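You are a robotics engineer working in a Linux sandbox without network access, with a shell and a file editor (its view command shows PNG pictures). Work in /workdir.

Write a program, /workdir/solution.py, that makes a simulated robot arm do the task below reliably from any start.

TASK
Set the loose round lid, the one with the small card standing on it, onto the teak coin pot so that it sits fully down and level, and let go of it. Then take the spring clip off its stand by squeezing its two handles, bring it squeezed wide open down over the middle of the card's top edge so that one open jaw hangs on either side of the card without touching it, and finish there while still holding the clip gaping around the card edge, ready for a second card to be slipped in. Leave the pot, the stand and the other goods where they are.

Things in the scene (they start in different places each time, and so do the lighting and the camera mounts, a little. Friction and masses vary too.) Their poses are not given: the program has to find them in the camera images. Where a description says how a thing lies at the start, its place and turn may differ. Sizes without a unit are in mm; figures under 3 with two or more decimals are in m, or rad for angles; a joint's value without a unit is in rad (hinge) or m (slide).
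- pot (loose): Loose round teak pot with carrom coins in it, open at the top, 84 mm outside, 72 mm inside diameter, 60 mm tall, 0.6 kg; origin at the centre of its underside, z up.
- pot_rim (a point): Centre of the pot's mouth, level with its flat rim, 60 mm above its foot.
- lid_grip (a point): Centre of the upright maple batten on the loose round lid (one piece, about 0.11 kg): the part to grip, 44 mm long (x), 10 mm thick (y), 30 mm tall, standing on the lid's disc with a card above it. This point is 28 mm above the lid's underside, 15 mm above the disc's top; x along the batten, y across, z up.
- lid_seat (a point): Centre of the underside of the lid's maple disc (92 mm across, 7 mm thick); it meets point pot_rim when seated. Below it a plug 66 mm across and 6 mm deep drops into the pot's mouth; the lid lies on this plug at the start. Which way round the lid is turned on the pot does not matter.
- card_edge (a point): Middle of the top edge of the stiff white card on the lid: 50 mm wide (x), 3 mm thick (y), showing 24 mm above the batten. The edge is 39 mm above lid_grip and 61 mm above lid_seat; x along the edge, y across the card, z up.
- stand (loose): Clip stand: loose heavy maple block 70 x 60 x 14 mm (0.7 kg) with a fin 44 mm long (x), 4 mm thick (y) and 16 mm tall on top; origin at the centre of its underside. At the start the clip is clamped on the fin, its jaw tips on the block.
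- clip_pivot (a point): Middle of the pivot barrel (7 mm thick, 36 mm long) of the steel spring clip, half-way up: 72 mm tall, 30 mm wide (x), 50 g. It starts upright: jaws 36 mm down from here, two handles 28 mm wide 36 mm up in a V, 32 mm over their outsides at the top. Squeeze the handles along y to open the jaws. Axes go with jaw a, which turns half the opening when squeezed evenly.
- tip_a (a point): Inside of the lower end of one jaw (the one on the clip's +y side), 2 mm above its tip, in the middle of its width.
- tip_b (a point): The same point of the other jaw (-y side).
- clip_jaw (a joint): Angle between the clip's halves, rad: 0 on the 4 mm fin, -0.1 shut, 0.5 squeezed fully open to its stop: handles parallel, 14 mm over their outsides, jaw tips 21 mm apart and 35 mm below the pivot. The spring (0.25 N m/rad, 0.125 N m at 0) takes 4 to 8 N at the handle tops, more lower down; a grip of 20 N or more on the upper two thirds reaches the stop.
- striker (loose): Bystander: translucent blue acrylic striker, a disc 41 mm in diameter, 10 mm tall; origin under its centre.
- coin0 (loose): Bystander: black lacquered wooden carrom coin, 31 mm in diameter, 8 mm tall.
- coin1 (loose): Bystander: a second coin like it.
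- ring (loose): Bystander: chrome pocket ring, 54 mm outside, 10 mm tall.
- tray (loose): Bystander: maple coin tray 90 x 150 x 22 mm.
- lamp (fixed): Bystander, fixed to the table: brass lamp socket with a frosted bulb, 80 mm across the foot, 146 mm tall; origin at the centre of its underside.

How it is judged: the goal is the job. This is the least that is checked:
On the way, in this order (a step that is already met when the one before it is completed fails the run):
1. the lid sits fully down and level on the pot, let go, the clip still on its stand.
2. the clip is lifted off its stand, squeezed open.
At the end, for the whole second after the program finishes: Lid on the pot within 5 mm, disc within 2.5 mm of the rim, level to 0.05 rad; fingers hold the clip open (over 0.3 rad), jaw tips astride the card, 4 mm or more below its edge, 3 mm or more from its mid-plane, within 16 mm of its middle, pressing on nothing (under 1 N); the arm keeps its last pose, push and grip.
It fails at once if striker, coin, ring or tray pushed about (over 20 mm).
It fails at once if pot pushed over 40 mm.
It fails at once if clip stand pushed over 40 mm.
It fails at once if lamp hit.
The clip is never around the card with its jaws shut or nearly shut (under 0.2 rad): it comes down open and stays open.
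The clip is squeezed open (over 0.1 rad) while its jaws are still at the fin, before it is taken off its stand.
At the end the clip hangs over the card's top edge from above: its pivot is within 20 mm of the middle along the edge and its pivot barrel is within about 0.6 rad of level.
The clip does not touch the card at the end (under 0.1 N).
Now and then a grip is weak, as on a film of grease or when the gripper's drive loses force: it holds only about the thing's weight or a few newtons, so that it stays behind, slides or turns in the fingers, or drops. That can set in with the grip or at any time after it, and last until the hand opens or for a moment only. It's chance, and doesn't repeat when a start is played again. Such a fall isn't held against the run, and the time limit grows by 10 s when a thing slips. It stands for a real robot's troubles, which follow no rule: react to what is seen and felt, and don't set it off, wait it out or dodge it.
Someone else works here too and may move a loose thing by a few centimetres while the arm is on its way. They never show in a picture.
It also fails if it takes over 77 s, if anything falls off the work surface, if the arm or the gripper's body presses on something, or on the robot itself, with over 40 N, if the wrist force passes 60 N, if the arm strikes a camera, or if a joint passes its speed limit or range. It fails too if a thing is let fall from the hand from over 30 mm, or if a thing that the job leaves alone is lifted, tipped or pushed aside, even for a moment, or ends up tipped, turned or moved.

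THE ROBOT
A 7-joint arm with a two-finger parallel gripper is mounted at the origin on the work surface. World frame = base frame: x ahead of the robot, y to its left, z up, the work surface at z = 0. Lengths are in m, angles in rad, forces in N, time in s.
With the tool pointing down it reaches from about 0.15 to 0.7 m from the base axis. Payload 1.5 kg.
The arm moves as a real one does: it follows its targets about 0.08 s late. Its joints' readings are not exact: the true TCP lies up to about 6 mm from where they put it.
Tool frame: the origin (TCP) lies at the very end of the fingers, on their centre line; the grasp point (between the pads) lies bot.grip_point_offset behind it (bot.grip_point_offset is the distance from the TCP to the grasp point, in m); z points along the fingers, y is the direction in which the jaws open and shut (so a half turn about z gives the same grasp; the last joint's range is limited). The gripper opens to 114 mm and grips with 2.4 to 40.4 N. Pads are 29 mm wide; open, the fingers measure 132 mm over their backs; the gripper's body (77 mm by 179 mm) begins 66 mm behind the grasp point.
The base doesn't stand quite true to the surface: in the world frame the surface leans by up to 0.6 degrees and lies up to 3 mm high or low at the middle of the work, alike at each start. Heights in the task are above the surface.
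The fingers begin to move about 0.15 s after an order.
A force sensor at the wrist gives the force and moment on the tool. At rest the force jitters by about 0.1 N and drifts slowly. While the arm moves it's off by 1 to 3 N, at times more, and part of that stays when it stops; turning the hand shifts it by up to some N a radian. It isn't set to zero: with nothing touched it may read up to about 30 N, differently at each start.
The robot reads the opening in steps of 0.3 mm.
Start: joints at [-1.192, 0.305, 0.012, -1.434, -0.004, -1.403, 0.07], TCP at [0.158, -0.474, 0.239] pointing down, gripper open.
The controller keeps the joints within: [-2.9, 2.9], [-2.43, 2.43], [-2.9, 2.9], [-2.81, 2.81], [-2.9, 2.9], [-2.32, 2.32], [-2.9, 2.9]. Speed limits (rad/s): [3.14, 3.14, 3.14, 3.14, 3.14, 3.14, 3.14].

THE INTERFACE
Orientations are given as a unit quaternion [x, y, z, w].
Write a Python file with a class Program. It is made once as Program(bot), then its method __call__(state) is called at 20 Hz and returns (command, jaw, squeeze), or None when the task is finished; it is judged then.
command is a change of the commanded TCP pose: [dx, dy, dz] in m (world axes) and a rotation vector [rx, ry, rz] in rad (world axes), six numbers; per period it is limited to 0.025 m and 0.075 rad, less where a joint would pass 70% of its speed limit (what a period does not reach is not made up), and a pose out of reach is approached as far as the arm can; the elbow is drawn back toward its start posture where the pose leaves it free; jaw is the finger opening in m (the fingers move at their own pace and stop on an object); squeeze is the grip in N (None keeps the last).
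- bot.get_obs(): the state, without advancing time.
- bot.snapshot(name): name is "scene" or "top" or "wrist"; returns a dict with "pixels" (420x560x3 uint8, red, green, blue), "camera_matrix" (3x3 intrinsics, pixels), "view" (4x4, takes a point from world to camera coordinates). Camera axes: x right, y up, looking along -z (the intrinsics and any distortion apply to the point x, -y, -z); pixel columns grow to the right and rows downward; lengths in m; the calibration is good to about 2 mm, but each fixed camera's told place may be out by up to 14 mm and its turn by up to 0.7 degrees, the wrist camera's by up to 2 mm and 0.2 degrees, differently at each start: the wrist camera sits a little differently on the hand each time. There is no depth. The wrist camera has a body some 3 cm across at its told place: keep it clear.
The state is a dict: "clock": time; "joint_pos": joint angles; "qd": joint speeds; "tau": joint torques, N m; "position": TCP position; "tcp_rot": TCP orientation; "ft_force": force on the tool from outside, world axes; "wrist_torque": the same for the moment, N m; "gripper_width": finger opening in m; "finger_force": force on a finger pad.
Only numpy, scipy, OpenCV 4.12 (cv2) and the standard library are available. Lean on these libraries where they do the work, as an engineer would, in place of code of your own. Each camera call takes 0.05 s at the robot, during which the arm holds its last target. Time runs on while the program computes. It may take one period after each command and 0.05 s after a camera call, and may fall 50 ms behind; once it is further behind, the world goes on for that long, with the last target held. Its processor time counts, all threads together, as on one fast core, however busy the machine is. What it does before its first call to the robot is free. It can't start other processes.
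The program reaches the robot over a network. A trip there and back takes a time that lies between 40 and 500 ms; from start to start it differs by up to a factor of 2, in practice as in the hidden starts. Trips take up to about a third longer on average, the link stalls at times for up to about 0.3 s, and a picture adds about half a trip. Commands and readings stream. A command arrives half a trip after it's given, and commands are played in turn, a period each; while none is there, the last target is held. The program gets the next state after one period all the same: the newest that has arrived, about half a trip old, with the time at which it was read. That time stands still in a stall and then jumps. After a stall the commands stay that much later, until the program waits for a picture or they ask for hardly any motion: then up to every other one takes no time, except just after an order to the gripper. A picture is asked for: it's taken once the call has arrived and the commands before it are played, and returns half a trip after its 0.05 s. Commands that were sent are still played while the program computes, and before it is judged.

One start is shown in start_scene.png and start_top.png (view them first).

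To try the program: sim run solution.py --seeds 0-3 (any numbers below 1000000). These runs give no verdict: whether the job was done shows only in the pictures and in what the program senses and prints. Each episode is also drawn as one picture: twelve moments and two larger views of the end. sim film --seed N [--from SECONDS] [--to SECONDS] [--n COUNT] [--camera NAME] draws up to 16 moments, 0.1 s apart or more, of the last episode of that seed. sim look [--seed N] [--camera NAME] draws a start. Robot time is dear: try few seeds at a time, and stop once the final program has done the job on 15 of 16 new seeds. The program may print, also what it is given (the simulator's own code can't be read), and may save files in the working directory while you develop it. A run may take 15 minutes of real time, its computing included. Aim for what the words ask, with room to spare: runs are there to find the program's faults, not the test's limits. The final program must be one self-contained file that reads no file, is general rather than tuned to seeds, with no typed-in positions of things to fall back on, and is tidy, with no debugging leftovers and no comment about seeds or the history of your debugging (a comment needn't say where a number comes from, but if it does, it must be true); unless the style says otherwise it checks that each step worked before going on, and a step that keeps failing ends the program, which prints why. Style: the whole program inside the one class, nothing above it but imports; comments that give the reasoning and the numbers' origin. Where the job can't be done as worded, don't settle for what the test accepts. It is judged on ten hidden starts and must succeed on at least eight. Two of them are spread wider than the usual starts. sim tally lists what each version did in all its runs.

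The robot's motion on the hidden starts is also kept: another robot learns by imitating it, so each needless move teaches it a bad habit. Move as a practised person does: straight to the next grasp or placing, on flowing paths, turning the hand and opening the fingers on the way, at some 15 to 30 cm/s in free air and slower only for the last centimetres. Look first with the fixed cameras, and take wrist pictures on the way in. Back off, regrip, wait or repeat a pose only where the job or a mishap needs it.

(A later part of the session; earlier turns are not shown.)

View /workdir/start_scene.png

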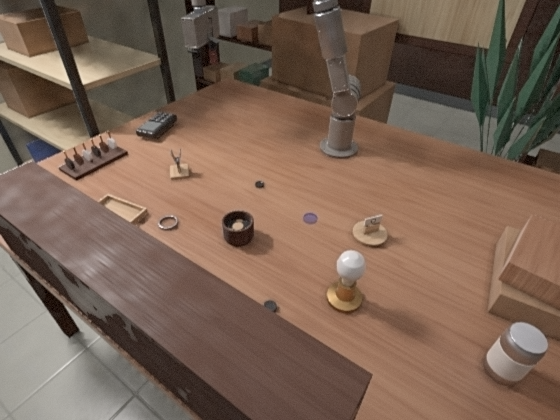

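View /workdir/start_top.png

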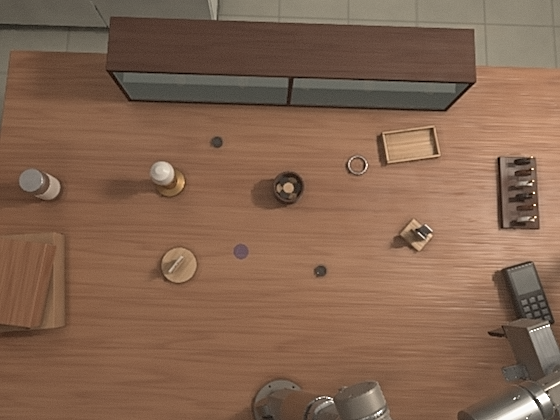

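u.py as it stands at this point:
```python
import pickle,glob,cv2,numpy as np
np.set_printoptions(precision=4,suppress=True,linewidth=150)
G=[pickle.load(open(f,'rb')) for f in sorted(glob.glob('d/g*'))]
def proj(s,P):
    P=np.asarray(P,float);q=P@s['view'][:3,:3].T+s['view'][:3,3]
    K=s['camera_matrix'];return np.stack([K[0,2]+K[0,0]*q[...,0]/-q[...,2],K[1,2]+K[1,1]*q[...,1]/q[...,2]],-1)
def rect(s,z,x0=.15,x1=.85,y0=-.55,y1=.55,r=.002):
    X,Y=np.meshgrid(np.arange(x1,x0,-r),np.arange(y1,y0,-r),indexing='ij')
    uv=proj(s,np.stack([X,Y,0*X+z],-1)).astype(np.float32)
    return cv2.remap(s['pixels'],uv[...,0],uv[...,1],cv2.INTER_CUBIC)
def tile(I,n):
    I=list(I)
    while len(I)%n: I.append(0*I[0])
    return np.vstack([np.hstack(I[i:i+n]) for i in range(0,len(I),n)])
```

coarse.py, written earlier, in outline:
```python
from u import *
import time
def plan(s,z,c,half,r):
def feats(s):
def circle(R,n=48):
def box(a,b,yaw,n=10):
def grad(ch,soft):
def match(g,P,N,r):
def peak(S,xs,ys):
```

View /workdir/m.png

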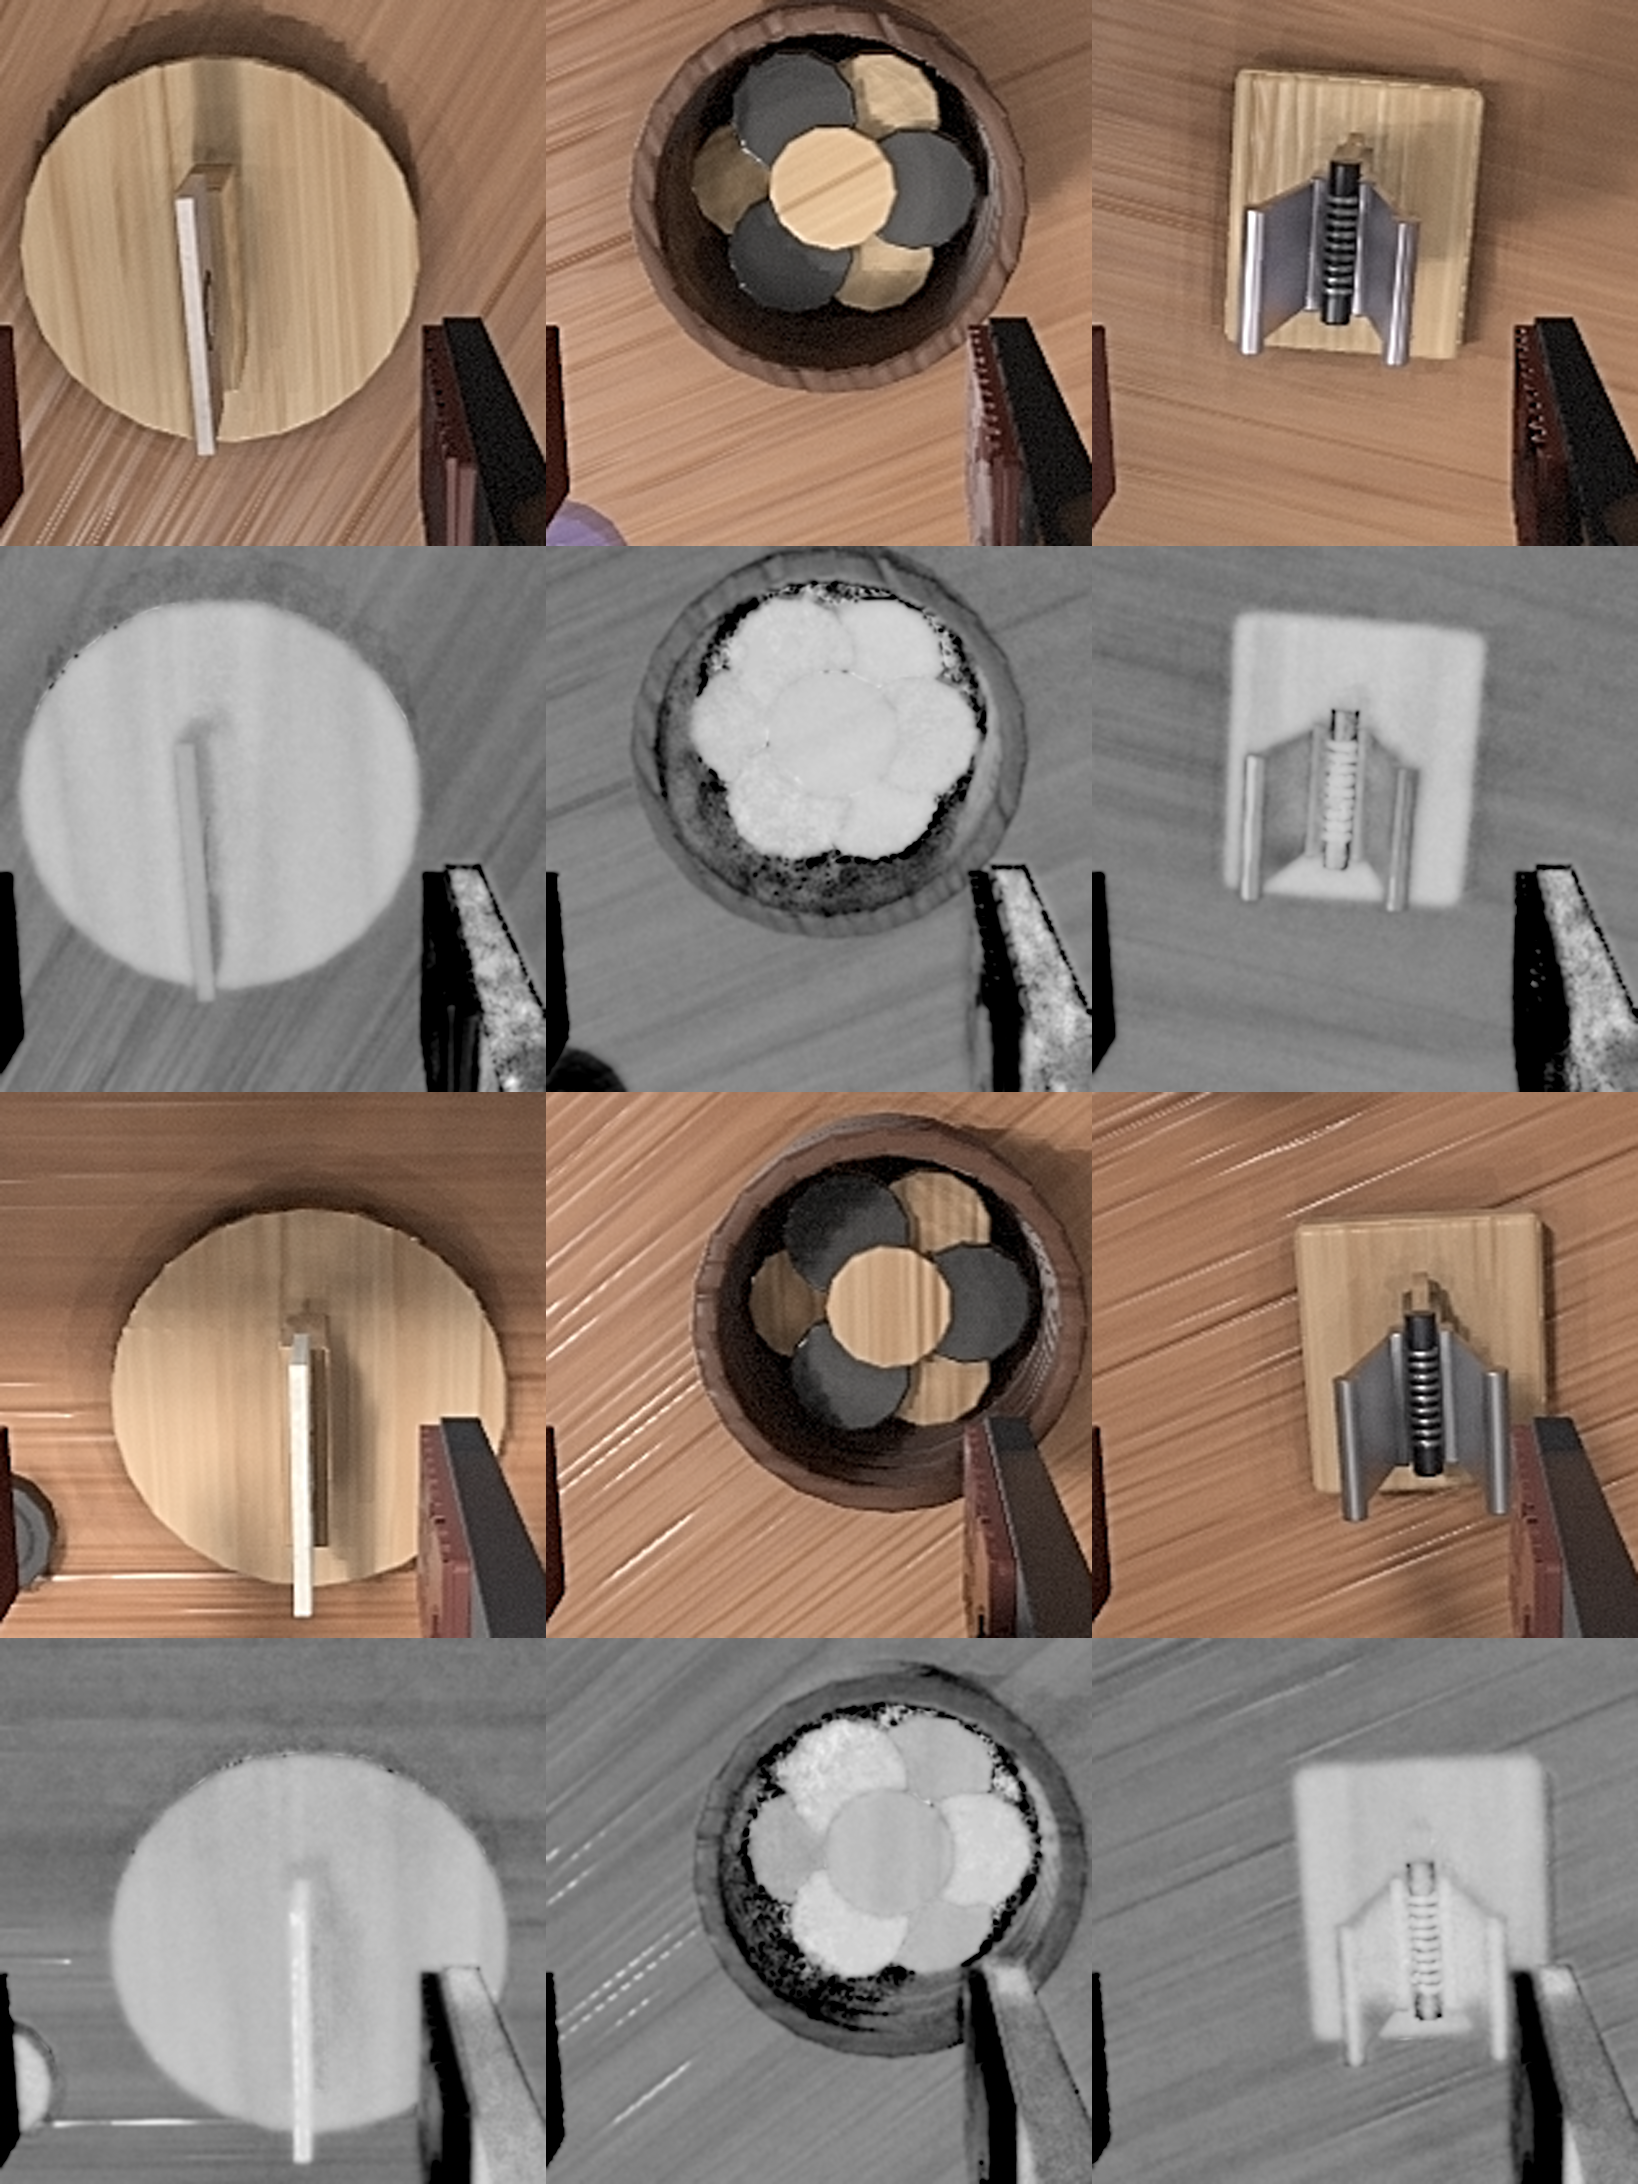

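```bash
cd /workdir; cat > p_vision.py <<'E'
    # ------------------------------------------------------------------ geometry

    @staticmethod
    def frame(pose):
        """4x4 matrix of a pose (x, y, z, yaw, pitch, roll)."""
        T = np.eye(4)
        T[:3, :3] = Rotation.from_euler("ZYX", pose[3:]).as_matrix()
        T[:3, 3] = pose[:3]
        return T

    @staticmethod
    def apply(T, points):
        return np.asarray(points, float) @ T[:3, :3].T + T[:3, 3]

    @staticmethod
    def nearest_turn(yaw, to):
        """Of the two equivalent yaws half a turn apart, the one nearer to `to`."""
        return to + (yaw - to + np.pi / 2) % np.pi - np.pi / 2

    @staticmethod
    def circle(radius, z, n=72):
        """Points of a level circle and their outward normals."""
        a = np.arange(n) * 2 * np.pi / n
        normals = np.c_[np.cos(a), np.sin(a), np.zeros(n)]
        return radius * normals + [0, 0, z], normals

    @staticmethod
    def rectangle(hx, hy, z, n=14):
        """Points of a level rectangle, without its rounded corners, and their outward normals."""
        normals = np.repeat([[1., 0, 0], [-1, 0, 0], [0, 1, 0], [0, -1, 0]], n, axis=0)
        along = np.abs(normals[:, [1, 0, 2]]) * np.tile(np.linspace(-.85, .85, n), 4)[:, None]
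        return (normals + along) * [hx, hy, 0] + [0, 0, z], normals

    @staticmethod
    def corners(xs, ys, zs):
        return np.array(list(product(xs, ys, zs)))

    # -------------------------------------------------------------------- vision

    def develop(self, shot):
        """Add the channels that the outlines are looked for in.

        A shadow scales red, green and blue alike, so differences of their logarithms do not show
        it. Maple is yellower than the table, the card is the bluest bright thing on the lid.
        """
        r, g, b = cv2.split(np.log(cv2.GaussianBlur(shot["pixels"].astype(np.float32), (0, 0), .7) + 6))
        shot.update(dark=-(r + g + b) / 3, maple=2.5 * g - 1.5 * r - b, yellow=2 * g - r - b,
                    grey=b - r, white=b, free=np.ones(r.shape, np.float32),
                    eye=np.linalg.inv(shot["view"])[:3, 3])
        return shot

    def project(self, shot, points):
        q = self.apply(shot["view"], points) * [1, -1, -1] @ shot["camera_matrix"].T
        return q[..., :2] / q[..., 2:]

    @staticmethod
    def sample(shot, channel, pixels):
        border = cv2.BORDER_CONSTANT if channel == "free" else cv2.BORDER_REPLICATE
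        return cv2.remap(shot[channel], pixels.astype(np.float32), None, cv2.INTER_LINEAR, borderMode=border)

    def hide(self, shot, points):
        """Leave the part of the picture that a convex body covers out of all searches."""
        hull = cv2.convexHull(np.round(self.project(shot, points)).astype(np.int32))
        cv2.fillConvexPoly(shot["free"], hull, 0)

    @staticmethod
    def grid(centre, half, step, z):
        axes = [c + np.arange(-h, h, step) for c, h in zip(centre, half)]
        return np.stack(np.meshgrid(*axes, [z], indexing="ij"), -1)[:, :, 0]

    def outline_scores(self, shot, grid, channel, outline, yaws=(0.,)):
        """For each yaw and grid point: how well the channel steps up into the outline, -1 to 1.

        The picture is redrawn on the grid's level plane, where the outline has its true size.
        Gradients saturate, so a whole faint outline beats a piece of a strong one.
        """
        pixels = self.project(shot, grid)
        plan = cv2.GaussianBlur(self.sample(shot, channel, pixels), (0, 0), .8)
        gradient = np.array([cv2.Sobel(plan, -1, 0, 1), cv2.Sobel(plan, -1, 1, 0)]) / 8
        gradient *= self.sample(shot, "free", pixels) / np.sqrt((gradient ** 2).sum(0) + self.FAINT[channel] ** 2)
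        step, scores = grid[1, 0, 0] - grid[0, 0, 0], []
        for yaw in yaws:
            points, normals = (Rotation.from_euler("z", yaw).apply(v)[:, :2] for v in outline)
            cells = np.round(points / step).astype(int)
            reach = np.abs(cells).max()
            kernel = np.zeros((2 * reach + 1, 2 * reach + 1, 2), np.float32)
            np.add.at(kernel, tuple((cells + reach).T), -normals / len(points))
            scores.append(sum(cv2.filter2D(gradient[k], -1, kernel[..., k], borderType=cv2.BORDER_CONSTANT)
                              for k in (0, 1)))
        return np.array(scores)

    def excess(self, shot, grid, channel, radius):
        """Mean of a channel over a square patch round each grid point, less the table's usual value."""
        plan = self.sample(shot, channel, self.project(shot, grid))
        size = 2 * int(radius / (grid[1, 0, 0] - grid[0, 0, 0])) + 1
        return cv2.blur(plan, (size, size)) - cv2.blur(plan, (4 * size + 1, 4 * size + 1))

    @staticmethod
    def best(scores, grid, yaws=(0.,), z=0., avoid=()):
        """Pose at the highest score, not within 60 mm of the poses in `avoid`."""
        for other in avoid:
            scores = np.where(np.linalg.norm(grid[..., :2] - other[:2], axis=-1) < .06, -1, scores)
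        k, i, j = np.unravel_index(scores.argmax(), scores.shape)
        return np.r_[grid[i, j, :2], z, yaws[k], 0, 0]

    def card_yaw(self, shot, lid, slack):
        """Yaw at which the card's top edge lies on a thin white line, within `slack` sideways."""
        yaws = np.arange(0, np.pi, np.pi / 90)
        across, along = np.meshgrid(np.arange(-slack - .004, slack + .0041, .001), np.linspace(-.022, .022, 16),
                                    indexing="ij")
        strip = np.stack([along, across, np.full_like(along, self.CARD_TOP)], -1)
        scores = []
        for yaw in yaws:
            white = self.sample(shot, "white", self.project(shot, self.apply(self.frame([*lid[:3], yaw, 0, 0]), strip)))
            ridge = white[4:-4] - (white[:-8] + white[8:]) / 2
            scores.append((ridge.mean(1) - .5 * ridge.std(1)).max())
        return yaws[np.argmax(scores)]

    def survey(self, shot):
        """Rough poses of the lamp, pot, lid and stand in the top camera's picture."""
        def plane(z):
            return self.grid((.47, 0), (.31, .56), .0025, z)     # the arm's reach in front of it

        # The lamp is a colourless bright ball above a foot that is yellower than any wood.
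        bulb, foot = plane(self.LAMP_TOP - self.BULB_R), plane(.01)
        scores = (self.outline_scores(shot, bulb, "grey", self.circle(self.BULB_R, 0))
                  + self.excess(shot, bulb, "white", .02) + 4 * self.excess(shot, foot, "yellow", .03))
        lamp = self.best(scores, bulb)
        rim = plane(self.POT_H)
        scores = self.outline_scores(shot, rim, "dark", self.circle(self.POT_R, 0)) + self.excess(shot, rim, "dark", .035)
        pot = self.best(scores, rim, avoid=[lamp])
        top = plane(self.DISC_TOP)
        lid = self.best(self.outline_scores(shot, top, "maple", self.circle(self.DISC_R, 0)), top, avoid=[lamp, pot])
        lid[3] = self.card_yaw(shot, lid, .004)
        # A half-resolution pass over the table finds the stand, a fine one its turn.
        block, yaws = self.rectangle(*self.BLOCK), np.arange(0, np.pi / 2, np.pi / 16)
        square = self.rectangle(*[np.mean(self.BLOCK[:2])] * 2, 0)
        stand = self.best(self.outline_scores(shot, top, "maple", square, yaws), top, yaws, avoid=[lamp, pot, lid])
        near, yaws = self.grid(stand, (.06, .06), .002, self.BLOCK[2]), np.arange(0, np.pi, np.pi / 32)
        stand = self.best(self.outline_scores(shot, near, "maple", block, yaws), near, yaws)
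        return dict(lamp=lamp, pot=pot, lid=lid, stand=stand)

    def fit(self, shot, edges, pose, free):
        """Pull a model's edges onto the picture's. Returns the pose and the share of edge that fits.

        edges: (points, outward normals, channel that is higher inside, height of the wall below).
        free: which of the pose's six numbers may change.
        """
        pose, free = np.array(pose, float), list(free)
        for reach in (9, 5, 3, 2):                                # search range, pixels
            T, offsets = self.frame(pose), np.arange(-reach - 1, reach + 1.1, .5)
            model, across, found = [], [], []
            for points, normals, channel, wall in edges:
                # Where the wall faces the camera, the outline is its lower edge.
                facing = ((self.apply(np.linalg.inv(T), shot["eye"]) - points) * normals).sum(1) > 0
                points = points - np.outer(facing, [0, 0, wall])
                at = self.project(shot, self.apply(T, points))
                tangent = self.project(shot, self.apply(T, points + 1e-3 * np.cross([0, 0, 1], normals))) - at
                out = tangent[:, ::-1] * [-1, 1] / np.linalg.norm(tangent, axis=1, keepdims=True)
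                line = at[:, None] + offsets[:, None] * out[:, None]
                profile = self.sample(shot, channel, line)
                drop = profile[:, :-2] - profile[:, 2:]
                k = (drop * np.exp(-.5 * (offsets[1:-1] / reach) ** 2))[:, 1:-1].argmax(1) + 1
                before, peak, after = (drop[np.arange(len(k)), k + d] for d in (-1, 0, 1))
                shift = offsets[k + 1] + np.clip(.25 * (after - before) / np.maximum(2 * peak - before - after, 1e-6), -.5, .5)
                seen = (self.sample(shot, "free", line).min(1) > .99) & (peak > self.FAINT[channel])
                model.append(points[seen])
                across.append(out[seen])
                found.append((at + shift[:, None] * out)[seen])
            model, across, found = map(np.concatenate, (model, across, found))
            if len(model) < 16:
                return pose, 0.

            def misfit(values):
                pose[free] = values
                return ((self.project(shot, self.apply(self.frame(pose), model)) - found) * across).sum(1)

            result = least_squares(misfit, pose[free], loss="cauchy", f_scale=reach / 5, x_scale="jac", max_nfev=12)
            pose[free] = result.x
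        return pose, (np.abs(result.fun) < 1).sum() / sum(len(edge[0]) for edge in edges)

    def disc_edges(self):
        return [(*self.circle(self.DISC_R, self.DISC_TOP), "maple", self.DISC_TOP - self.PLUG)]

    def find_lid(self, shot, guess, span=.1):
        near = self.grid(guess, (span + .05,) * 2, .0015, guess[2] + self.DISC_TOP)
        pose = self.best(self.outline_scores(shot, near, "maple", self.circle(self.DISC_R, 0)), near, z=guess[2])
        pose, share = self.fit(shot, self.disc_edges(), pose, (0, 1, 2))
        pose[3] = self.card_yaw(shot, pose, .002)
        return pose, share

    def find_pot(self, shot, guess, span=.1):
        near = self.grid(guess, (span + .05,) * 2, .0015, guess[2] + self.POT_H)
        rims = [self.circle(radius, self.POT_H) for radius in (self.POT_R, self.MOUTH_R)]
        pose = self.best(sum(self.outline_scores(shot, near, "dark", rim) for rim in rims), near, z=guess[2])
        return self.fit(shot, [(*rims[0], "dark", self.POT_H), (*rims[1], "dark", 0)], pose, (0, 1, 2))

    def find_stand(self, shot, guess, span=.07):
        near, yaws = self.grid(guess, (span + .05,) * 2, .002, guess[2] + self.BLOCK[2]), np.arange(0, np.pi, np.pi / 32)
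        block = self.rectangle(*self.BLOCK)
        pose = self.best(self.outline_scores(shot, near, "maple", block, yaws), near, yaws, guess[2])
        return self.fit(shot, [(*block, "maple", self.BLOCK[2])], pose, (0, 1, 2, 3))
E
cat > p_head.py <<'E'
from itertools import product

import cv2
import numpy as np
from scipy.interpolate import BSpline
from scipy.optimize import least_squares
from scipy.spatial.transform import Rotation


class Program:
    DISC_R, DISC_TOP, PLUG, CARD_TOP = .046, .013, .006, .067
    POT_R, MOUTH_R, POT_H = .042, .036, .060
    BLOCK = (.035, .030, .014)
    LAMP_TOP, BULB_R = .146, .030
    FAINT = dict(dark=.04, maple=.012, grey=.03, white=.04)

E
cat > tv.py <<'E'
from u import *
import time
exec(open('p_head.py').read()+open('p_vision.py').read())
V=Program()
import coarse
for i,D in enumerate(G):
    t=time.process_time();o=V.survey(V.develop(dict(D['top'])));t=time.process_time()-t;c=coarse.detect(dict(D['top']))
    print(i,round(t,2),{k:o[k][:2].round(3) for k in o if np.linalg.norm(o[k][:2]-c[k][0])>.006},round(o['lid'][3]-c['lyaw'],2),round(o['stand'][3]-c['syaw'],2))
T=[]
for f in sorted(glob.glob('d/s*')):
    l,P=pickle.load(open(f,'rb'))
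    for n,(k,o,s,st) in enumerate(P):
        s=V.develop(s);t=time.process_time();p,q=getattr(V,'find_'+k)(s,np.r_[o[k][0],0,0,0,0]);print(k,(p[:3]*1000).round(1),p[3].round(3),round(q,2),round(time.process_time()-t,2))
        if n%3==1:
            M={'lid':np.r_[V.circle(.046,.013)[0],V.corners([-.025,.025],[-.0015,.0015],[.067])],'pot':np.r_[V.circle(.042,.06)[0],V.circle(.036,.06)[0]],'stand':np.r_[V.rectangle(*V.BLOCK)[0],V.corners([-.014,.014],[-.0145,.0145],[.084]),V.corners([-.018,.018],[0],[.0535])]}[k]
            im=cv2.resize(s['pixels'][115:325,150:360,::-1],None,fx=2,fy=2,interpolation=cv2.INTER_CUBIC)
            for q in (V.project(s,V.apply(V.frame(p),M))-[150,115])*2+.5: cv2.circle(im,tuple(np.round(q).astype(int).tolist()),1,(0,255,0),-1)
            T.append(im)
cv2.imwrite('m.png',tile(T,3))
E
python3 tv.py
```

View /workdir/m.png

```text
0 0.25 {} 0.02 0.0
1 0.24 {} -0.03 0.03
2 0.23 {'lamp': array([0.57 , 0.295])} 0.02 0.0
3 0.22 {} -0.02 0.07
4 0.24 {} 0.03 -0.07
5 0.25 {} -0.03 -0.07
6 0.25 {'lamp': array([0.533, 0.362])} -0.02 -0.03
7 0.24 {} 0.0 0.1
8 0.25 {'lid': array([0.433, 0.36 ])} 1.5 0.03
9 0.25 {} 0.0 0.0
10 0.24 {} -0.05 0.1
11 0.24 {'pot': array([ 0.428, -0.09 ])} 0.03 -0.1
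12 0.22 {} -0.03 0.03
13 0.23 {} 0.03 0.03
14 0.24 {} 0.02 0.0
15 0.23 {} -0.02 -0.07
16 0.25 {} 0.03 -0.07
17 0.23 {} -0.03 0.03
18 0.23 {} -0.03 0.0
19 0.23 {} -0.02 0.0
20 0.24 {'pot': array([ 0.498, -0.043])} -0.05 -0.03
21 0.24 {} 0.0 0.0
22 0.24 {'lamp': array([0.6  , 0.412])} -0.02 0.0
23 0.25 {} 0.02 -0.1
lid [448.2  31.2   4.1] 1.71 0.94 0.02
lid [448.1  30.7   4.4] 1.676 0.89 0.02
lid [448.2  30.7   4.3] 1.676 0.89 0.02
pot [ 579.9 -257.9    4.8] 0.0 0.65 0.02
pot [ 579.8 -258.1    5.3] 0.0 0.67 0.02
pot [ 579.9 -258.1    5.5] 0.0 0.6 0.03
stand [542.8 193.8   4.1] 0.049 0.93 0.08
stand [542.8 193.6   3.9] 0.047 0.86 0.08
stand [542.7 193.5   3.5] 0.048 0.93 0.08
lid [682.5  -4.    9.6] 2.129 0.97 0.02
lid [682.3  -3.7   7.4] 2.094 0.92 0.02
lid [682.4  -3.7   7.7] 2.094 0.94 0.02
pot [ 481.1 -211.5   -0.2] 0.0 0.72 0.02
pot [ 480.8 -211.5   -0.3] 0.0 0.69 0.02
pot [ 480.9 -211.6    0.2] 0.0 0.71 0.02
stand [415.2 343.9   5.8] 0.168 0.93 0.07
stand [414.9 343.7   5.9] 0.173 0.77 0.08
stand [414.9 343.7   5.2] 0.172 0.73 0.08
lid [483.1 182.1   8. ] 2.688 0.93 0.02
lid [483.3 181.9   6.7] 2.688 0.94 0.02
lid [483.3 182.1   6.5] 2.653 0.86 0.02
pot [ 459.9 -338.6    1. ] 0.0 0.7 0.03
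pot [ 459.9 -338.4    0.5] 0.0 0.64 0.03
pot [ 459.9 -338.5    0.7] 0.0 0.64 0.03
stand [602.7  72.3   9.2] 0.847 0.93 0.08
stand [602.5  71.7   5.6] 0.849 0.77 0.08
stand [602.5  71.9   5.5] 0.849 0.84 0.08
lid [710.5  59.9   8.2] 0.0 0.9 0.02
lid [710.1  59.9   7.6] 0.035 0.82 0.02
lid [710.   59.9   7.5] 0.035 0.82 0.02
pot [ 401.7 -352.4   -0.5] 0.0 0.72 0.02
pot [ 401.5 -352.4    0. ] 0.0 0.69 0.02
pot [ 401.5 -352.4    0.1] 0.0 0.67 0.02
stand [511.6 254.1   5.4] 2.789 0.98 0.08
stand [511.4 254.1   5.7] 2.79 0.71 0.08
stand [511.6 253.9   6.7] 2.791 0.68 0.08
```

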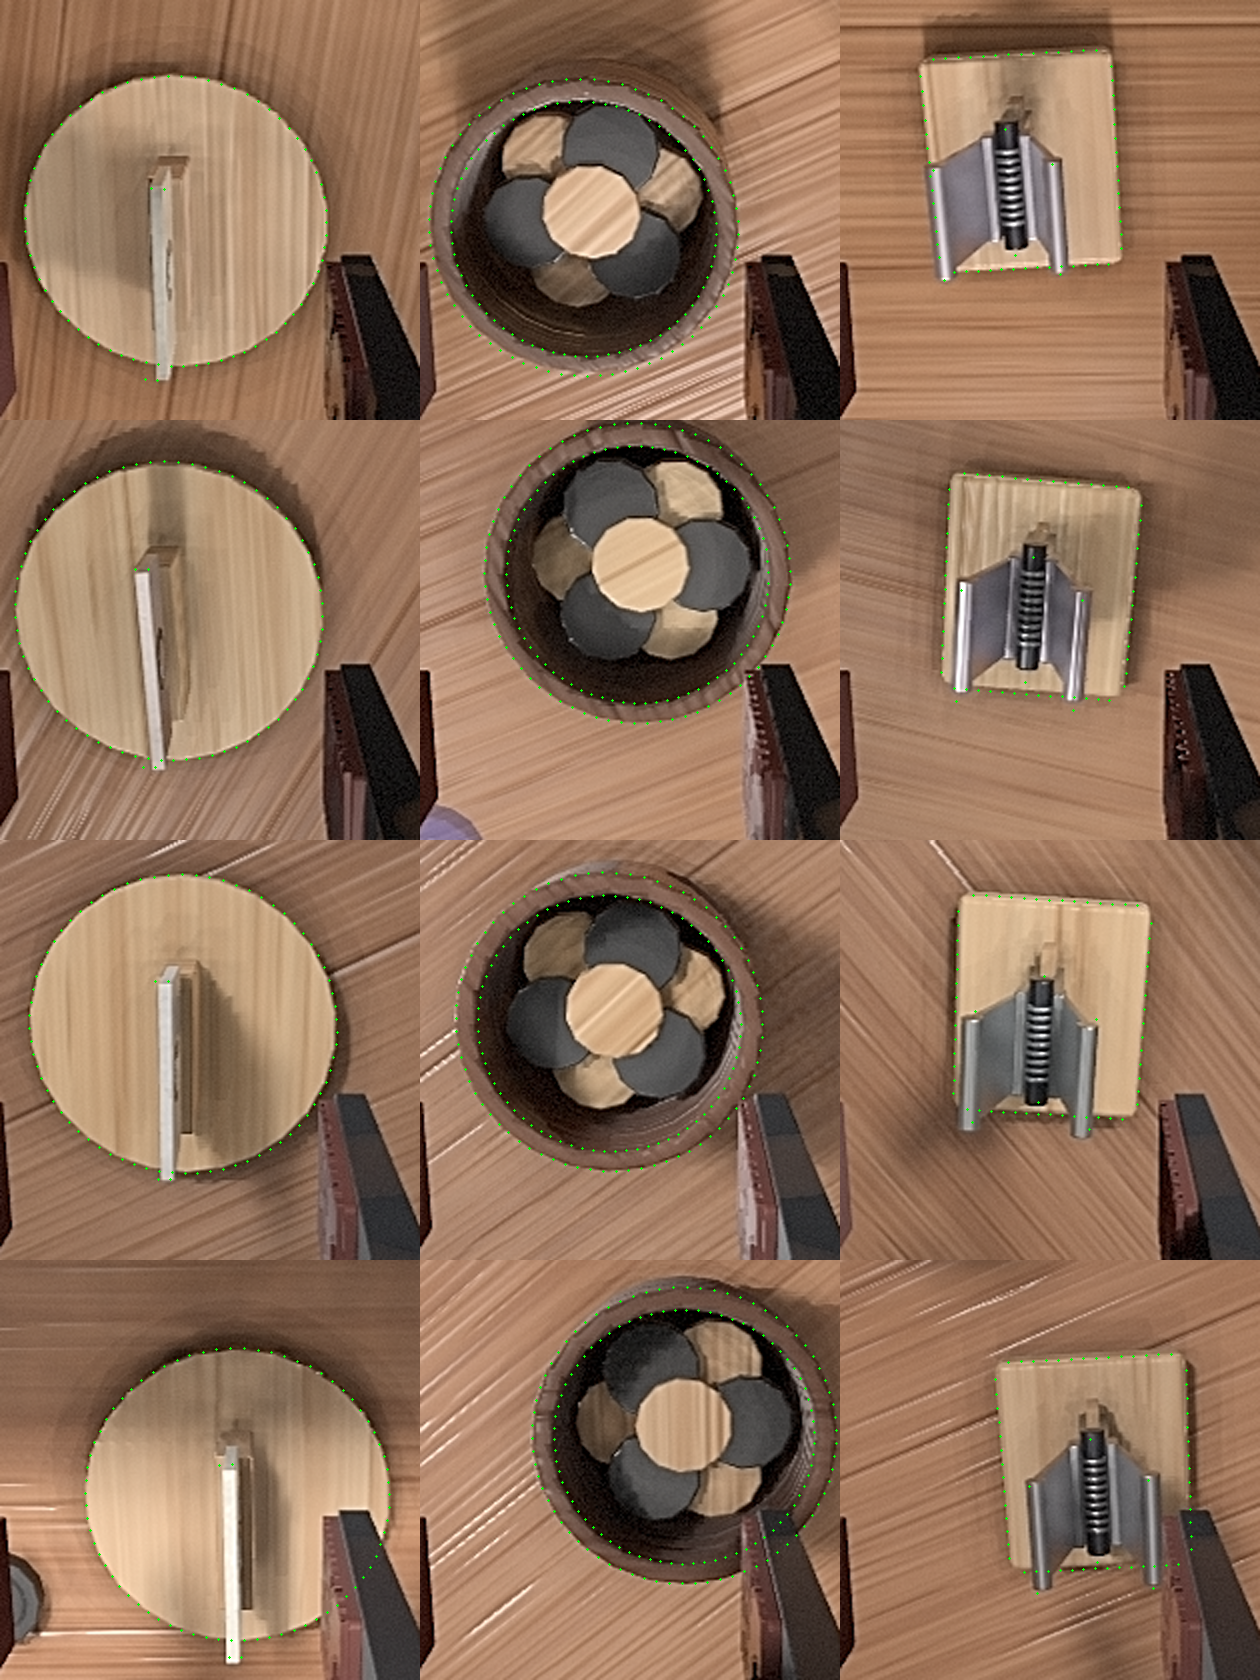

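```bash
cd /workdir; cat > t2.py <<'E'
from u import *
exec(open('p_head.py').read()+open('p_vision.py').read())
V=Program()
for i,D in enumerate(G):
    o=V.survey(V.develop(dict(D['top'])));r=[]
    for k in('lid','stand','pot'):
        q=V.apply(np.linalg.inv(V.frame(o[k])),o['lamp'][:3])[:2]
        r+=[k,round(np.linalg.norm(q)*1e3),round(1e3*np.linalg.norm(np.maximum(np.abs(q)-[.0385,.0895],0)))]
    print(i,*r,[round(1e3*np.linalg.norm(o[a][:2]-o[b][:2])) for a,b in(('lid','pot'),('lid','stand'),('pot','stand'))])
for D in G[:3]:
    st=D['obs'];T=np.eye(4);T[:3,:3]=Rotation.from_quat(st['tcp_rot']).as_matrix();T[:3,3]=st['position']
    M=np.linalg.inv(D['wrist']['view']@T);print(M[:3,3]*1000,Rotation.from_matrix(M[:3,:3]).as_rotvec())
s=G[1]['scene'];o=V.survey(V.develop(dict(G[1]['top'])))
im=cv2.resize(s['pixels'][...,::-1],None,fx=3,fy=3,interpolation=cv2.INTER_CUBIC)
for q in V.project(s,o['lamp'][:3]+np.r_[V.circle(.03,.116,24)[0],V.circle(.04,0,24)[0],[[0,0,.146]]])*3+1: cv2.circle(im,tuple(q.astype(int).tolist()),1,(0,255,0),-1)
cv2.imwrite('m.png',im[500:1100,700:1400])
E
python3 t2.py
```

View /workdir/m.png

```text
0 lid 243 165 stand 475 430 pot 756 659 [523, 243, 281]
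1 lid 558 508 stand 226 140 pot 261 182 [408, 333, 197]
2 lid 684 593 stand 315 218 pot 186 147 [708, 374, 384]
3 lid 146 57 stand 578 481 pot 473 379 [436, 528, 110]
4 lid 456 396 stand 192 142 pot 647 552 [281, 436, 543]
5 lid 227 161 stand 520 460 pot 348 258 [131, 294, 182]
6 lid 190 98 stand 300 207 pot 700 607 [513, 162, 429]
7 lid 370 291 stand 181 85 pot 621 530 [319, 189, 455]
8 lid 135 76 stand 389 293 pot 503 413 [597, 515, 236]
9 lid 580 483 stand 139 42 pot 264 167 [328, 446, 151]
10 lid 115 42 stand 437 340 pot 634 540 [535, 329, 222]
11 lid 581 492 stand 150 102 pot 478 380 [249, 544, 383]
12 lid 168 96 stand 258 187 pot 505 409 [337, 133, 306]
13 lid 180 106 stand 404 306 pot 571 475 [630, 497, 186]
14 lid 631 538 stand 465 386 pot 286 195 [437, 223, 368]
15 lid 508 444 stand 146 107 pot 330 233 [224, 368, 185]
16 lid 229 140 stand 397 304 pot 752 655 [524, 200, 423]
17 lid 571 476 stand 125 28 pot 485 392 [131, 446, 363]
18 lid 654 563 stand 151 56 pot 436 345 [248, 544, 307]
19 lid 521 423 stand 304 207 pot 216 159 [416, 294, 129]
20 lid 784 705 stand 266 172 pot 441 346 [344, 520, 179]
21 lid 217 125 stand 173 114 pot 686 588 [516, 281, 614]
22 lid 340 244 stand 134 40 pot 693 596 [371, 330, 637]
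23 lid 150 53 stand 608 529 pot 402 306 [348, 478, 341]
[  67.2658   20.0373 -164.8161] [2.0938 2.0931 0.2536]
[  67.2612   20.1086 -164.8295] [2.0936 2.0931 0.2535]
[  67.2726   19.9628 -164.8074] [2.094  2.093  0.2538]
```

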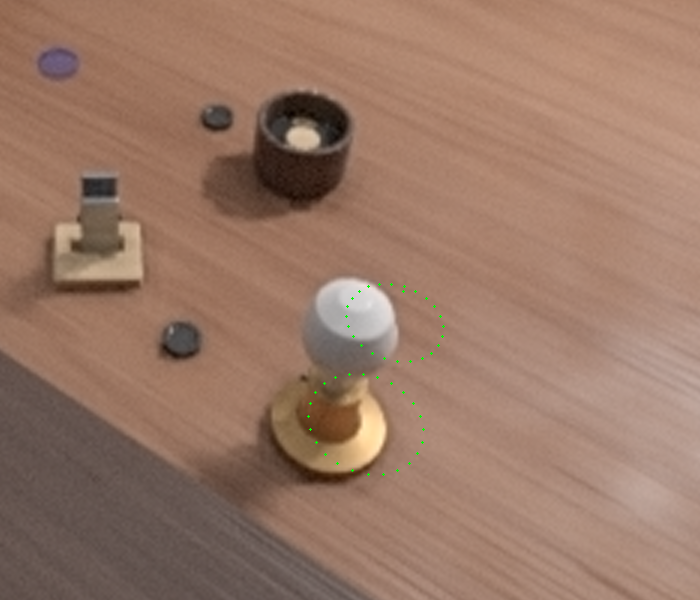

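```bash
cd /workdir; cat > p_head.py <<'E'
from itertools import product

import cv2
import numpy as np
from scipy.interpolate import BSpline
from scipy.optimize import least_squares
from scipy.spatial.transform import Rotation


class Program:
    DISC_R, DISC_TOP, PLUG, CARD_TOP = .046, .013, .006, .067
    POT_R, MOUTH_R, POT_H = .042, .036, .060
    BLOCK = (.035, .030, .014)
    PIVOT_H, JAW_LEN = .050, .035
    LAMP_TOP, BULB_R = .146, .030
    FAINT = dict(dark=.04, maple=.012, grey=.03, white=.04)
    PERIOD, SPEED, ACCEL = .05, .28, .7
    START = (.158, -.474, .239)
    BODY, BODY_UP = (.0385, .0895), .0775
    LID_TCP, CLIP_TCP = .021, .011
    DOWN = np.diag([1., -1, -1, 1])

    class Failure(Exception):
        """The job cannot go on."""

    def __init__(self, bot):
        self.bot = bot
        self.state = bot.get_obs()
        hand = self.measured()
        self.mount = np.linalg.inv(bot.snapshot("wrist")["view"] @ hand)
        self.target = self.upright(self.START, self.heading(hand))
        self.jaw, self.squeeze = self.state["gripper_width"], 20.
        self.steps = self.job()

    def __call__(self, state):
        self.state = state
        try:
            return next(self.steps, None)
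        except self.Failure as why:
            print("Stopped:", why)
            return None

    def note(self, *a): pass

E
cat > p_motion.py <<'E'

    def wrist_picture(self):
        """A wrist picture with the hand's pose at that moment, the gripper itself masked out."""
        shot = self.develop(self.bot.snapshot("wrist"))
        shot["hand"] = np.linalg.inv(self.mount @ shot["view"])
        inner = self.state["gripper_width"] / 2
        for side in (-1, 1):
            tip = self.corners((-.017, .017), side * (inner + np.array([-.002, .010])), [.002])
            root = self.corners((-.020, .020), side * (inner + np.array([-.002, .022])), [-self.BODY_UP])
            self.hide(shot, self.apply(shot["hand"], np.r_[tip, root]))
        self.hide(shot, self.apply(shot["hand"], self.corners((0, self.BODY[0] + .002), (-.1, .1), [-self.BODY_UP])))
        return shot

    # -------------------------------------------------------------------- motion

    def upright(self, position, yaw):
        """Hand pose with the fingers pointing straight down."""
        return self.frame([*position, yaw, 0, 0]) @ self.DOWN

    @staticmethod
    def heading(T):
        return np.arctan2(T[1, 0], T[0, 0])

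    def measured(self):
        T = np.eye(4)
        T[:3, :3], T[:3, 3] = Rotation.from_quat(self.state["tcp_rot"]).as_matrix(), self.state["position"]
        return T

    def command(self, pose):
        step = np.r_[pose[:3, 3] - self.target[:3, 3],
                     Rotation.from_matrix(pose[:3, :3] @ self.target[:3, :3].T).as_rotvec()]
        self.target = pose
        return step, self.jaw, self.squeeze

    def hold(self, seconds, until=lambda: False):
        end = self.state["clock"] + seconds
        while self.state["clock"] < end and not until():
            yield self.command(self.target)

    def curve(self, points):
        """A smooth path from the first point to the last that rounds off the ones between."""
        degree = min(2, len(points) - 1)
        knots = np.r_[[0] * degree, np.linspace(0, 1, len(points) - degree + 1), [1] * degree]
        return BSpline(knots, np.array(points), degree)(np.linspace(0, 1, 300))

    def glide(self, via, goal, turning=(0, 1), limits=(), trim=0., stop=lambda: False):
        """Move the hand past the `via` points to the pose `goal`. True if `stop` cut it short.

        turning: the stretch of the path, as shares of its length, on which the hand turns.
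        limits: (distance before the end, speed) pairs for the slow last centimetres.
        trim: height above the goal below which the path is plumb and sideways error is servoed out.
        """
        start = self.target
        path = self.curve([start[:3, 3], *via, goal[:3, 3]])
        turn = Rotation.from_matrix(goal[:3, :3] @ start[:3, :3].T).as_rotvec()
        run = np.r_[0, np.cumsum(np.linalg.norm(np.diff(path, axis=0), axis=1) + 1e-7)]
        u = np.clip((run / run[-1] - turning[0]) / (turning[1] - turning[0]), 0, 1)
        # A radian counts as 0.22 m of path, which keeps the turn under 0.075 rad a period.
        track = np.c_[path, .22 * np.outer(u * u * (3 - 2 * u), turn)]
        ds = np.linalg.norm(np.diff(track, axis=0), axis=1) + 1e-7
        bend = np.linalg.norm(np.diff(np.diff(path, axis=0) / ds[:, None], axis=0), axis=1) / ds[1:]
        speed = np.r_[0, np.minimum(self.SPEED, np.sqrt(1.5 * self.ACCEL / (bend + 1e-9))), 0]
        for distance, limit in limits:
            speed = np.where(run[-1] - run < distance, np.minimum(speed, limit), speed)
        # No point may be faster than can be reached from, or braked to, any other point's limit.
        s = np.r_[0, np.cumsum(ds)]
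        speed = np.sqrt((speed ** 2 + 2 * self.ACCEL * np.abs(s[:, None] - s)).min(1))
        times = np.r_[0, np.cumsum(2 * ds / (speed[:-1] + speed[1:]))]
        offset = np.zeros(3)
        for t in np.linspace(0, times[-1], int(times[-1] / self.PERIOD) + 2)[1:]:
            if stop():
                return True
            error = goal[:3, 3] - self.state["position"]
            if trim and -error[2] < trim:
                offset[:2] += .08 * np.clip(error[:2], -.003, .003)
            point = np.array([np.interp(t, times, column) for column in track.T])
            pose = np.eye(4)
            pose[:3, :3] = Rotation.from_rotvec(point[3:] / .22).as_matrix() @ start[:3, :3]
            pose[:3, 3] = point[:3] + offset
            yield self.command(pose)
        return False

    def travel(self, goal, rise, cruise, stop=lambda: False):
        """Go straight up to the height `rise`, then in an arc at about `cruise` to `goal`, round the lamp."""
        here, there = self.target[:3, 3], goal[:3, 3]
        lamp = self.where["lamp"][:2]
        via = []
        if rise > here[2]:
            via = [np.r_[here[:2], (here[2] + rise) / 2], np.r_[here[:2], max(cruise, rise)]]
        way = there[:2] - here[:2]
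        share = np.clip((lamp - here[:2]) @ way / (way @ way + 1e-9), .15, .85)
        closest = here[:2] + share * way
        away = (closest - lamp) / np.linalg.norm(closest - lamp)
        room = min(.12, *(np.linalg.norm(p[:2] - lamp) - .005 for p in (here, there)))
        for push in np.arange(0, .3, .02):
            middle = np.r_[closest + push * away if push else (here[:2] + there[:2]) / 2, cruise]
            path = self.curve([here, *via, middle, there])
            if np.linalg.norm(path[:, :2] - lamp, axis=1).min() > room:
                break
        lift = max(rise - here[2], 0)
        return (yield from self.glide([*via, middle], goal, turning=(lift / (lift + np.linalg.norm(way) + 1e-3), 1), stop=stop))

    def descend(self, goal, plumb, **options):
        """Curve over to above `goal` and come down on it, the last `plumb` metres vertically."""
        here, there = self.target[:3, 3], goal[:3, 3]
        top = max(there[2] + plumb + .008, (here[2] + there[2] + plumb) / 2)
        via = [np.r_[there[:2], top], np.r_[there[:2], max(2 * (there[2] + plumb) - top, there[2] + .001)]]
        share = 1 - plumb / (np.linalg.norm(via[0] - here) + top - there[2])
        return (yield from self.glide(via, goal, turning=(0, share), trim=plumb, **options))

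    def grip(self, force):
        """Close the fingers and return the opening at which they come to rest."""
        self.jaw, self.squeeze = 0., force
        widths, opening = [], self.state["gripper_width"]

        def settled():
            widths.append((self.state["clock"], self.state["gripper_width"]))
            earlier = [w for t, w in widths if t < self.state["clock"] - .09]
            return earlier and earlier[-1] < opening - .003 and earlier[-1] - widths[-1][1] < .0005

        yield from self.hold(2, settled)
        return self.state["gripper_width"]

    def release(self, opening):
        self.jaw = opening
        yield from self.hold(1.5, lambda: self.state["gripper_width"] > opening - .012)

    def pick_yaw(self, yaw, *places):
        """Of a grasp's two yaws the nearer one, unless it takes the last joint near its limit."""
        now = self.heading(self.target)
        bearings = np.array([np.arctan2(p[1], p[0]) for p in places])
        options = self.nearest_turn(yaw, bearings.mean()) + np.array([-np.pi, 0, np.pi])
        return min(options, key=lambda y: abs(y - now) + 10 * max(np.abs(y - bearings).max() - 2.1, 0))

    # ----------------------------------------------------------------------- job

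    def job(self):
        self.where = self.survey(self.develop(self.bot.snapshot("top")))
        self.note("survey", self.where)
        W = self.where
        self.jaw = .05
        yaw = self.pick_yaw(W["lid"][3], W["lid"])
        yield from self.travel(self.upright([*W["lid"][:2], .115], yaw), 0, .19)
        shot = self.wrist_picture()
        lid, share = self.find_lid(shot, W["lid"])
        self.note("lid", lid, share)
        goal = self.upright(lid[:3] + [0, 0, self.LID_TCP], self.nearest_turn(lid[3], yaw))
        yield from self.descend(goal, .05, limits=[(.05, .12), (.012, .05)])
        w = yield from self.grip(20)
        self.note("gripped", w, self.state["position"] - goal[:3, 3])
        yaw = self.pick_yaw(W["stand"][3], W["stand"], W["pot"])
        pot = W["pot"]
        spots = [self.apply(self.upright([*pot[:2], .14], yaw), [-.07 * np.cos(a), .09 * np.sin(a), 0]) for a in np.linspace(-1.3, 1.3, 9)]
        spot = min(spots, key=lambda p: np.linalg.norm(p - self.target[:3, 3]))
        yield from self.travel(self.upright(spot, yaw), .10, .14)
        shot = self.wrist_picture()
        guess = np.r_[self.apply(shot["hand"], [0, 0, self.LID_TCP]), yaw, 0, 0]
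        held, share = self.fit(shot, self.disc_edges(), guess, (0, 1, 2))
        self.note("held", self.apply(np.linalg.inv(shot["hand"]), held[:3]), share, self.fit(shot, self.disc_edges(), guess, (0, 1, 2, 4)), self.fit(shot, self.disc_edges(), guess, (0, 1, 2, 4, 5)))
        self.hide(shot, self.apply(self.frame(held), self.circle(self.DISC_R + .002, .01)[0]))
        pot, share = self.find_pot(shot, pot)
        self.note("pot", pot, share)
        inhand = self.apply(np.linalg.inv(shot["hand"]), held[:3])
        goal = self.upright(pot[:3] + [0, 0, self.POT_H - self.PLUG - .005], yaw)
        goal[:3, 3] -= goal[:3, :3] @ inhand
        forces = []
        def touch():
            if self.state["position"][2] > goal[2, 3] + .017 or len(forces) < 3:
                forces.append(self.state["ft_force"][2])
                return False
            return self.state["ft_force"][2] - np.median(forces[-5:]) > 4
        r = yield from self.descend(goal, .025, limits=[(.025, .04), (.014, .014)], stop=touch)
        self.note("touch", r, self.state["position"] - goal[:3, 3])
        yield from self.hold(.3)
        yield from self.release(.055)
        shot = self.wrist_picture()
        lid, share = self.find_lid(shot, pot + [0, 0, .054, 0, 0, 0], .03)
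        self.note("seated", lid - pot, share, yaw)
        yield from self.travel(self.upright([*W["stand"][:2], .135], yaw), .135, .16)
        shot = self.wrist_picture()
        stand, share = self.find_stand(shot, W["stand"])
        self.note("stand", stand, share)
        goal = self.upright(stand[:3] + [0, 0, self.PIVOT_H + self.CLIP_TCP], self.nearest_turn(stand[3], yaw))
        goal[:3, 3] -= goal[:3, 1] * inhand[1]
        yield from self.descend(goal, .035, limits=[(.035, .10), (.012, .05)])
        w = yield from self.grip(35)
        self.note("gripped", w, self.state["position"] - goal[:3, 3])
        self.wrist_picture()
        yield from self.travel(self.upright([*lid[:2], lid[2] + self.CARD_TOP + .046 + .025], yaw), .12, .19)
        shot = self.wrist_picture()
        lid, share = self.find_lid(shot, lid)
        self.note("card", lid, share)
        goal = self.upright(lid[:3] + [0, 0, self.CARD_TOP + .046 - .014], self.nearest_turn(lid[3], yaw))
        goal[:3, 3] -= goal[:3, 1] * inhand[1]
        yield from self.descend(goal, .02, limits=[(.02, .05)])
        self.wrist_picture()
E
cat > p_dbg.py <<'E'

import pickle as _pk, time as _t
np.set_printoptions(precision=4,suppress=True,linewidth=200)
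_P=Program
class _Bot:
    def __init__(s,b): s.b=b;s.pics=[];s.grip_point_offset=b.grip_point_offset
    def get_obs(s): return s.b.get_obs()
    def snapshot(s,n):
        x=s.b.snapshot(n);s.pics.append((n,dict(x),getattr(s,'st',None)));return x
class Program(_P):
    def __init__(s,bot):
        s.log=[];s.notes=[];super().__init__(_Bot(bot))
    def note(s,*a):
        s.notes.append((s.state['clock'],a));print(f"{s.state['clock']:.2f}",*a)
    def __call__(s,st):
        s.bot.st=st
        if not s.log: s.fn=f'd/r{_t.time_ns()}.pkl';print(s.fn)
        c=None
        try: c=super().__call__(st)
        finally:
            s.log.append((st,s.target.copy(),s.jaw))
            if c is None or (len(s.log)%100==0 and len(s.log)>700): _pk.dump((s.log,s.bot.pics,s.notes),open(s.fn,'wb'))
        return c
E
cat p_head.py p_vision.py p_motion.py p_dbg.py > dbg.py; sim run dbg.py --seeds 0-2
```

```text
seed 0: ran (19.29 s, 0.17 s of it while the program computed)
  peaks (forces smoothed over 0.04 s; joint_speed as a share of its limit): {'wrist_N': 14.94, 'joint_speed': 0.21}
  printed:
    d/r1799221739533512701.pkl
    0.12 survey {'lamp': array([0.61  , 0.4275, 0.    , 0.    , 0.    , 0.    ]), 'pot': array([ 0.415 , -0.3025,  0.    ,  0.    ,  0.    ,  0.    ]), 'lid': array([0.605 , 0.1875, 0.    , 2.1991, 0.    , 0.    ]), 'stand': array([ 0.5   , -0.0345,  0.    ,  1.1781,  0.    ,  0.    ])}
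    3.73 lid [0.5949 0.1863 0.007  2.1991 0.     0.    ] 0.5555555555555556
    5.62 gripped 0.009805 [-0.0009 -0.0002 -0.0007]
    8.32 held [ 0.0013 -0.      0.0222] 0.3333333333333333 (array([ 0.4382, -0.2399,  0.1183, -1.9635, -0.0777,  0.    ]), np.float64(0.3194444444444444)) (array([ 0.4369, -0.2397,  0.1216, -1.9635, -0.0798, -0.0894]), np.float64(0.3333333333333333))
    8.32 pot [ 0.4161 -0.3156  0.0001  0.      0.      0.    ] 0.4166666666666667
    10.21 touch True [-0.0009 -0.001   0.0058]
    11.06 seated [-0.0011 -0.0013  0.0578  1.1519  0.      0.    ] 0.3055555555555556 -1.9634954084936207
    13.05 stand [ 0.4959 -0.0334  0.005   1.1329  0.      0.    ] 0.5892857142857143
    14.84 gripped 0.013515 [ 0.0004 -0.0017  0.0003]
    16.88 card [ 0.4158 -0.3167  0.0559  1.0821  0.      0.    ] 0.6388888888888888
seed 1: ran (18.32 s, 0.17 s of it while the program computed)
  peaks (forces smoothed over 0.04 s; joint_speed as a share of its limit): {'wrist_N': 46.07, 'joint_speed': 0.4}
  printed:
    d/r1799221739566568666.pkl
    0.13 survey {'lamp': array([0.6075, 0.3425, 0.    , 0.    , 0.    , 0.    ]), 'pot': array([0.3975, 0.185 , 0.    , 0.    , 0.    , 0.    ]), 'lid': array([ 0.5125, -0.205 ,  0.    ,  1.2217,  0.    ,  0.    ]), 'stand': array([0.585 , 0.1175, 0.    , 2.258 , 0.    , 0.    ])}
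    2.63 lid [ 0.5271 -0.2299  0.0064  1.2915  0.      0.    ] 0.6944444444444444
    4.62 gripped 0.010069999999999999 [-0.0013 -0.0004 -0.0006]
    7.22 held [-0.0005 -0.0017  0.0194] 0.3472222222222222 (array([ 0.3234,  0.1423,  0.1171, -0.8836, -0.1797,  0.    ]), np.float64(0.3611111111111111)) (array([ 0.3225,  0.1427,  0.1186, -0.8836, -0.1177, -0.0294]), np.float64(0.3888888888888889))
    7.22 pot [ 0.4029  0.1717 -0.0105  0.      0.      0.    ] 0.3402777777777778
    9.45 touch False [0.0056 0.0019 0.0194]
    10.35 seated [ 0.0005 -0.0037  0.0683  2.234   0.      0.    ] 0.3333333333333333 -0.8835729338221295
    12.08 stand [0.5997 0.0989 0.0069 2.2454 0.     0.    ] 0.9642857142857143
    14.02 gripped 0.013515 [-0.0011 -0.0017  0.0004]
    15.80 card [0.3881 0.1585 0.0582 2.2689 0.     0.    ] 0.5972222222222222
seed 2: ran (17.72 s, 0.17 s of it while the program computed)
  peaks (forces smoothed over 0.04 s; joint_speed as a share of its limit): {'wrist_N': 9.55, 'joint_speed': 0.35}; upsets: ['lid was moved 19 mm at 3.3 s']
  printed:
    d/r1799221739583701085.pkl
    0.12 survey {'lamp': array([0.69, 0.3 , 0.  , 0.  , 0.  , 0.  ]), 'pot': array([ 0.605, -0.165,  0.   ,  0.   ,  0.   ,  0.   ]), 'lid': array([0.5475, 0.2675, 0.    , 1.8151, 0.    , 0.    ]), 'stand': array([ 0.548 , -0.2605,  0.    ,  2.5525,  0.    ,  0.    ])}
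    3.92 lid [0.5508 0.254  0.0093 1.8151 0.     0.    ] 0.5555555555555556
    5.84 gripped 0.010069999999999999 [-0.001   0.0007 -0.0006]
    8.04 held [-0.0021  0.0003  0.0225] 0.18055555555555555 (array([ 0.6122, -0.0814,  0.1176, -0.589 , -0.1822,  0.    ]), np.float64(0.20833333333333334)) (array([ 0.6127, -0.0792,  0.1178, -0.589 , -0.1143,  0.1872]), np.float64(0.20833333333333334))
    8.04 pot [ 0.6106 -0.1174  0.0007  0.      0.      0.    ] 0.3194444444444444
    9.45 touch True [-0.0005 -0.0005  0.011 ]
    10.36 seated [-0.0002 -0.0006  0.0591  2.5831  0.      0.    ] 0.375 -0.5890486225480863
    11.88 stand [ 0.5355 -0.2635  0.0071  2.5087  0.      0.    ] 0.5178571428571429
    13.69 gripped 0.013515 [-0.0029 -0.0033  0.0006]
    15.31 card [ 0.611  -0.1182  0.0609  2.5133  0.      0.    ] 0.625
seed 0 drawn, picture: /workdir/pics/film_33_0.png
seed 1 drawn, picture: /workdir/pics/film_33_1.png
seed 2 drawn, picture: /workdir/pics/film_33_2.png
3 run
```

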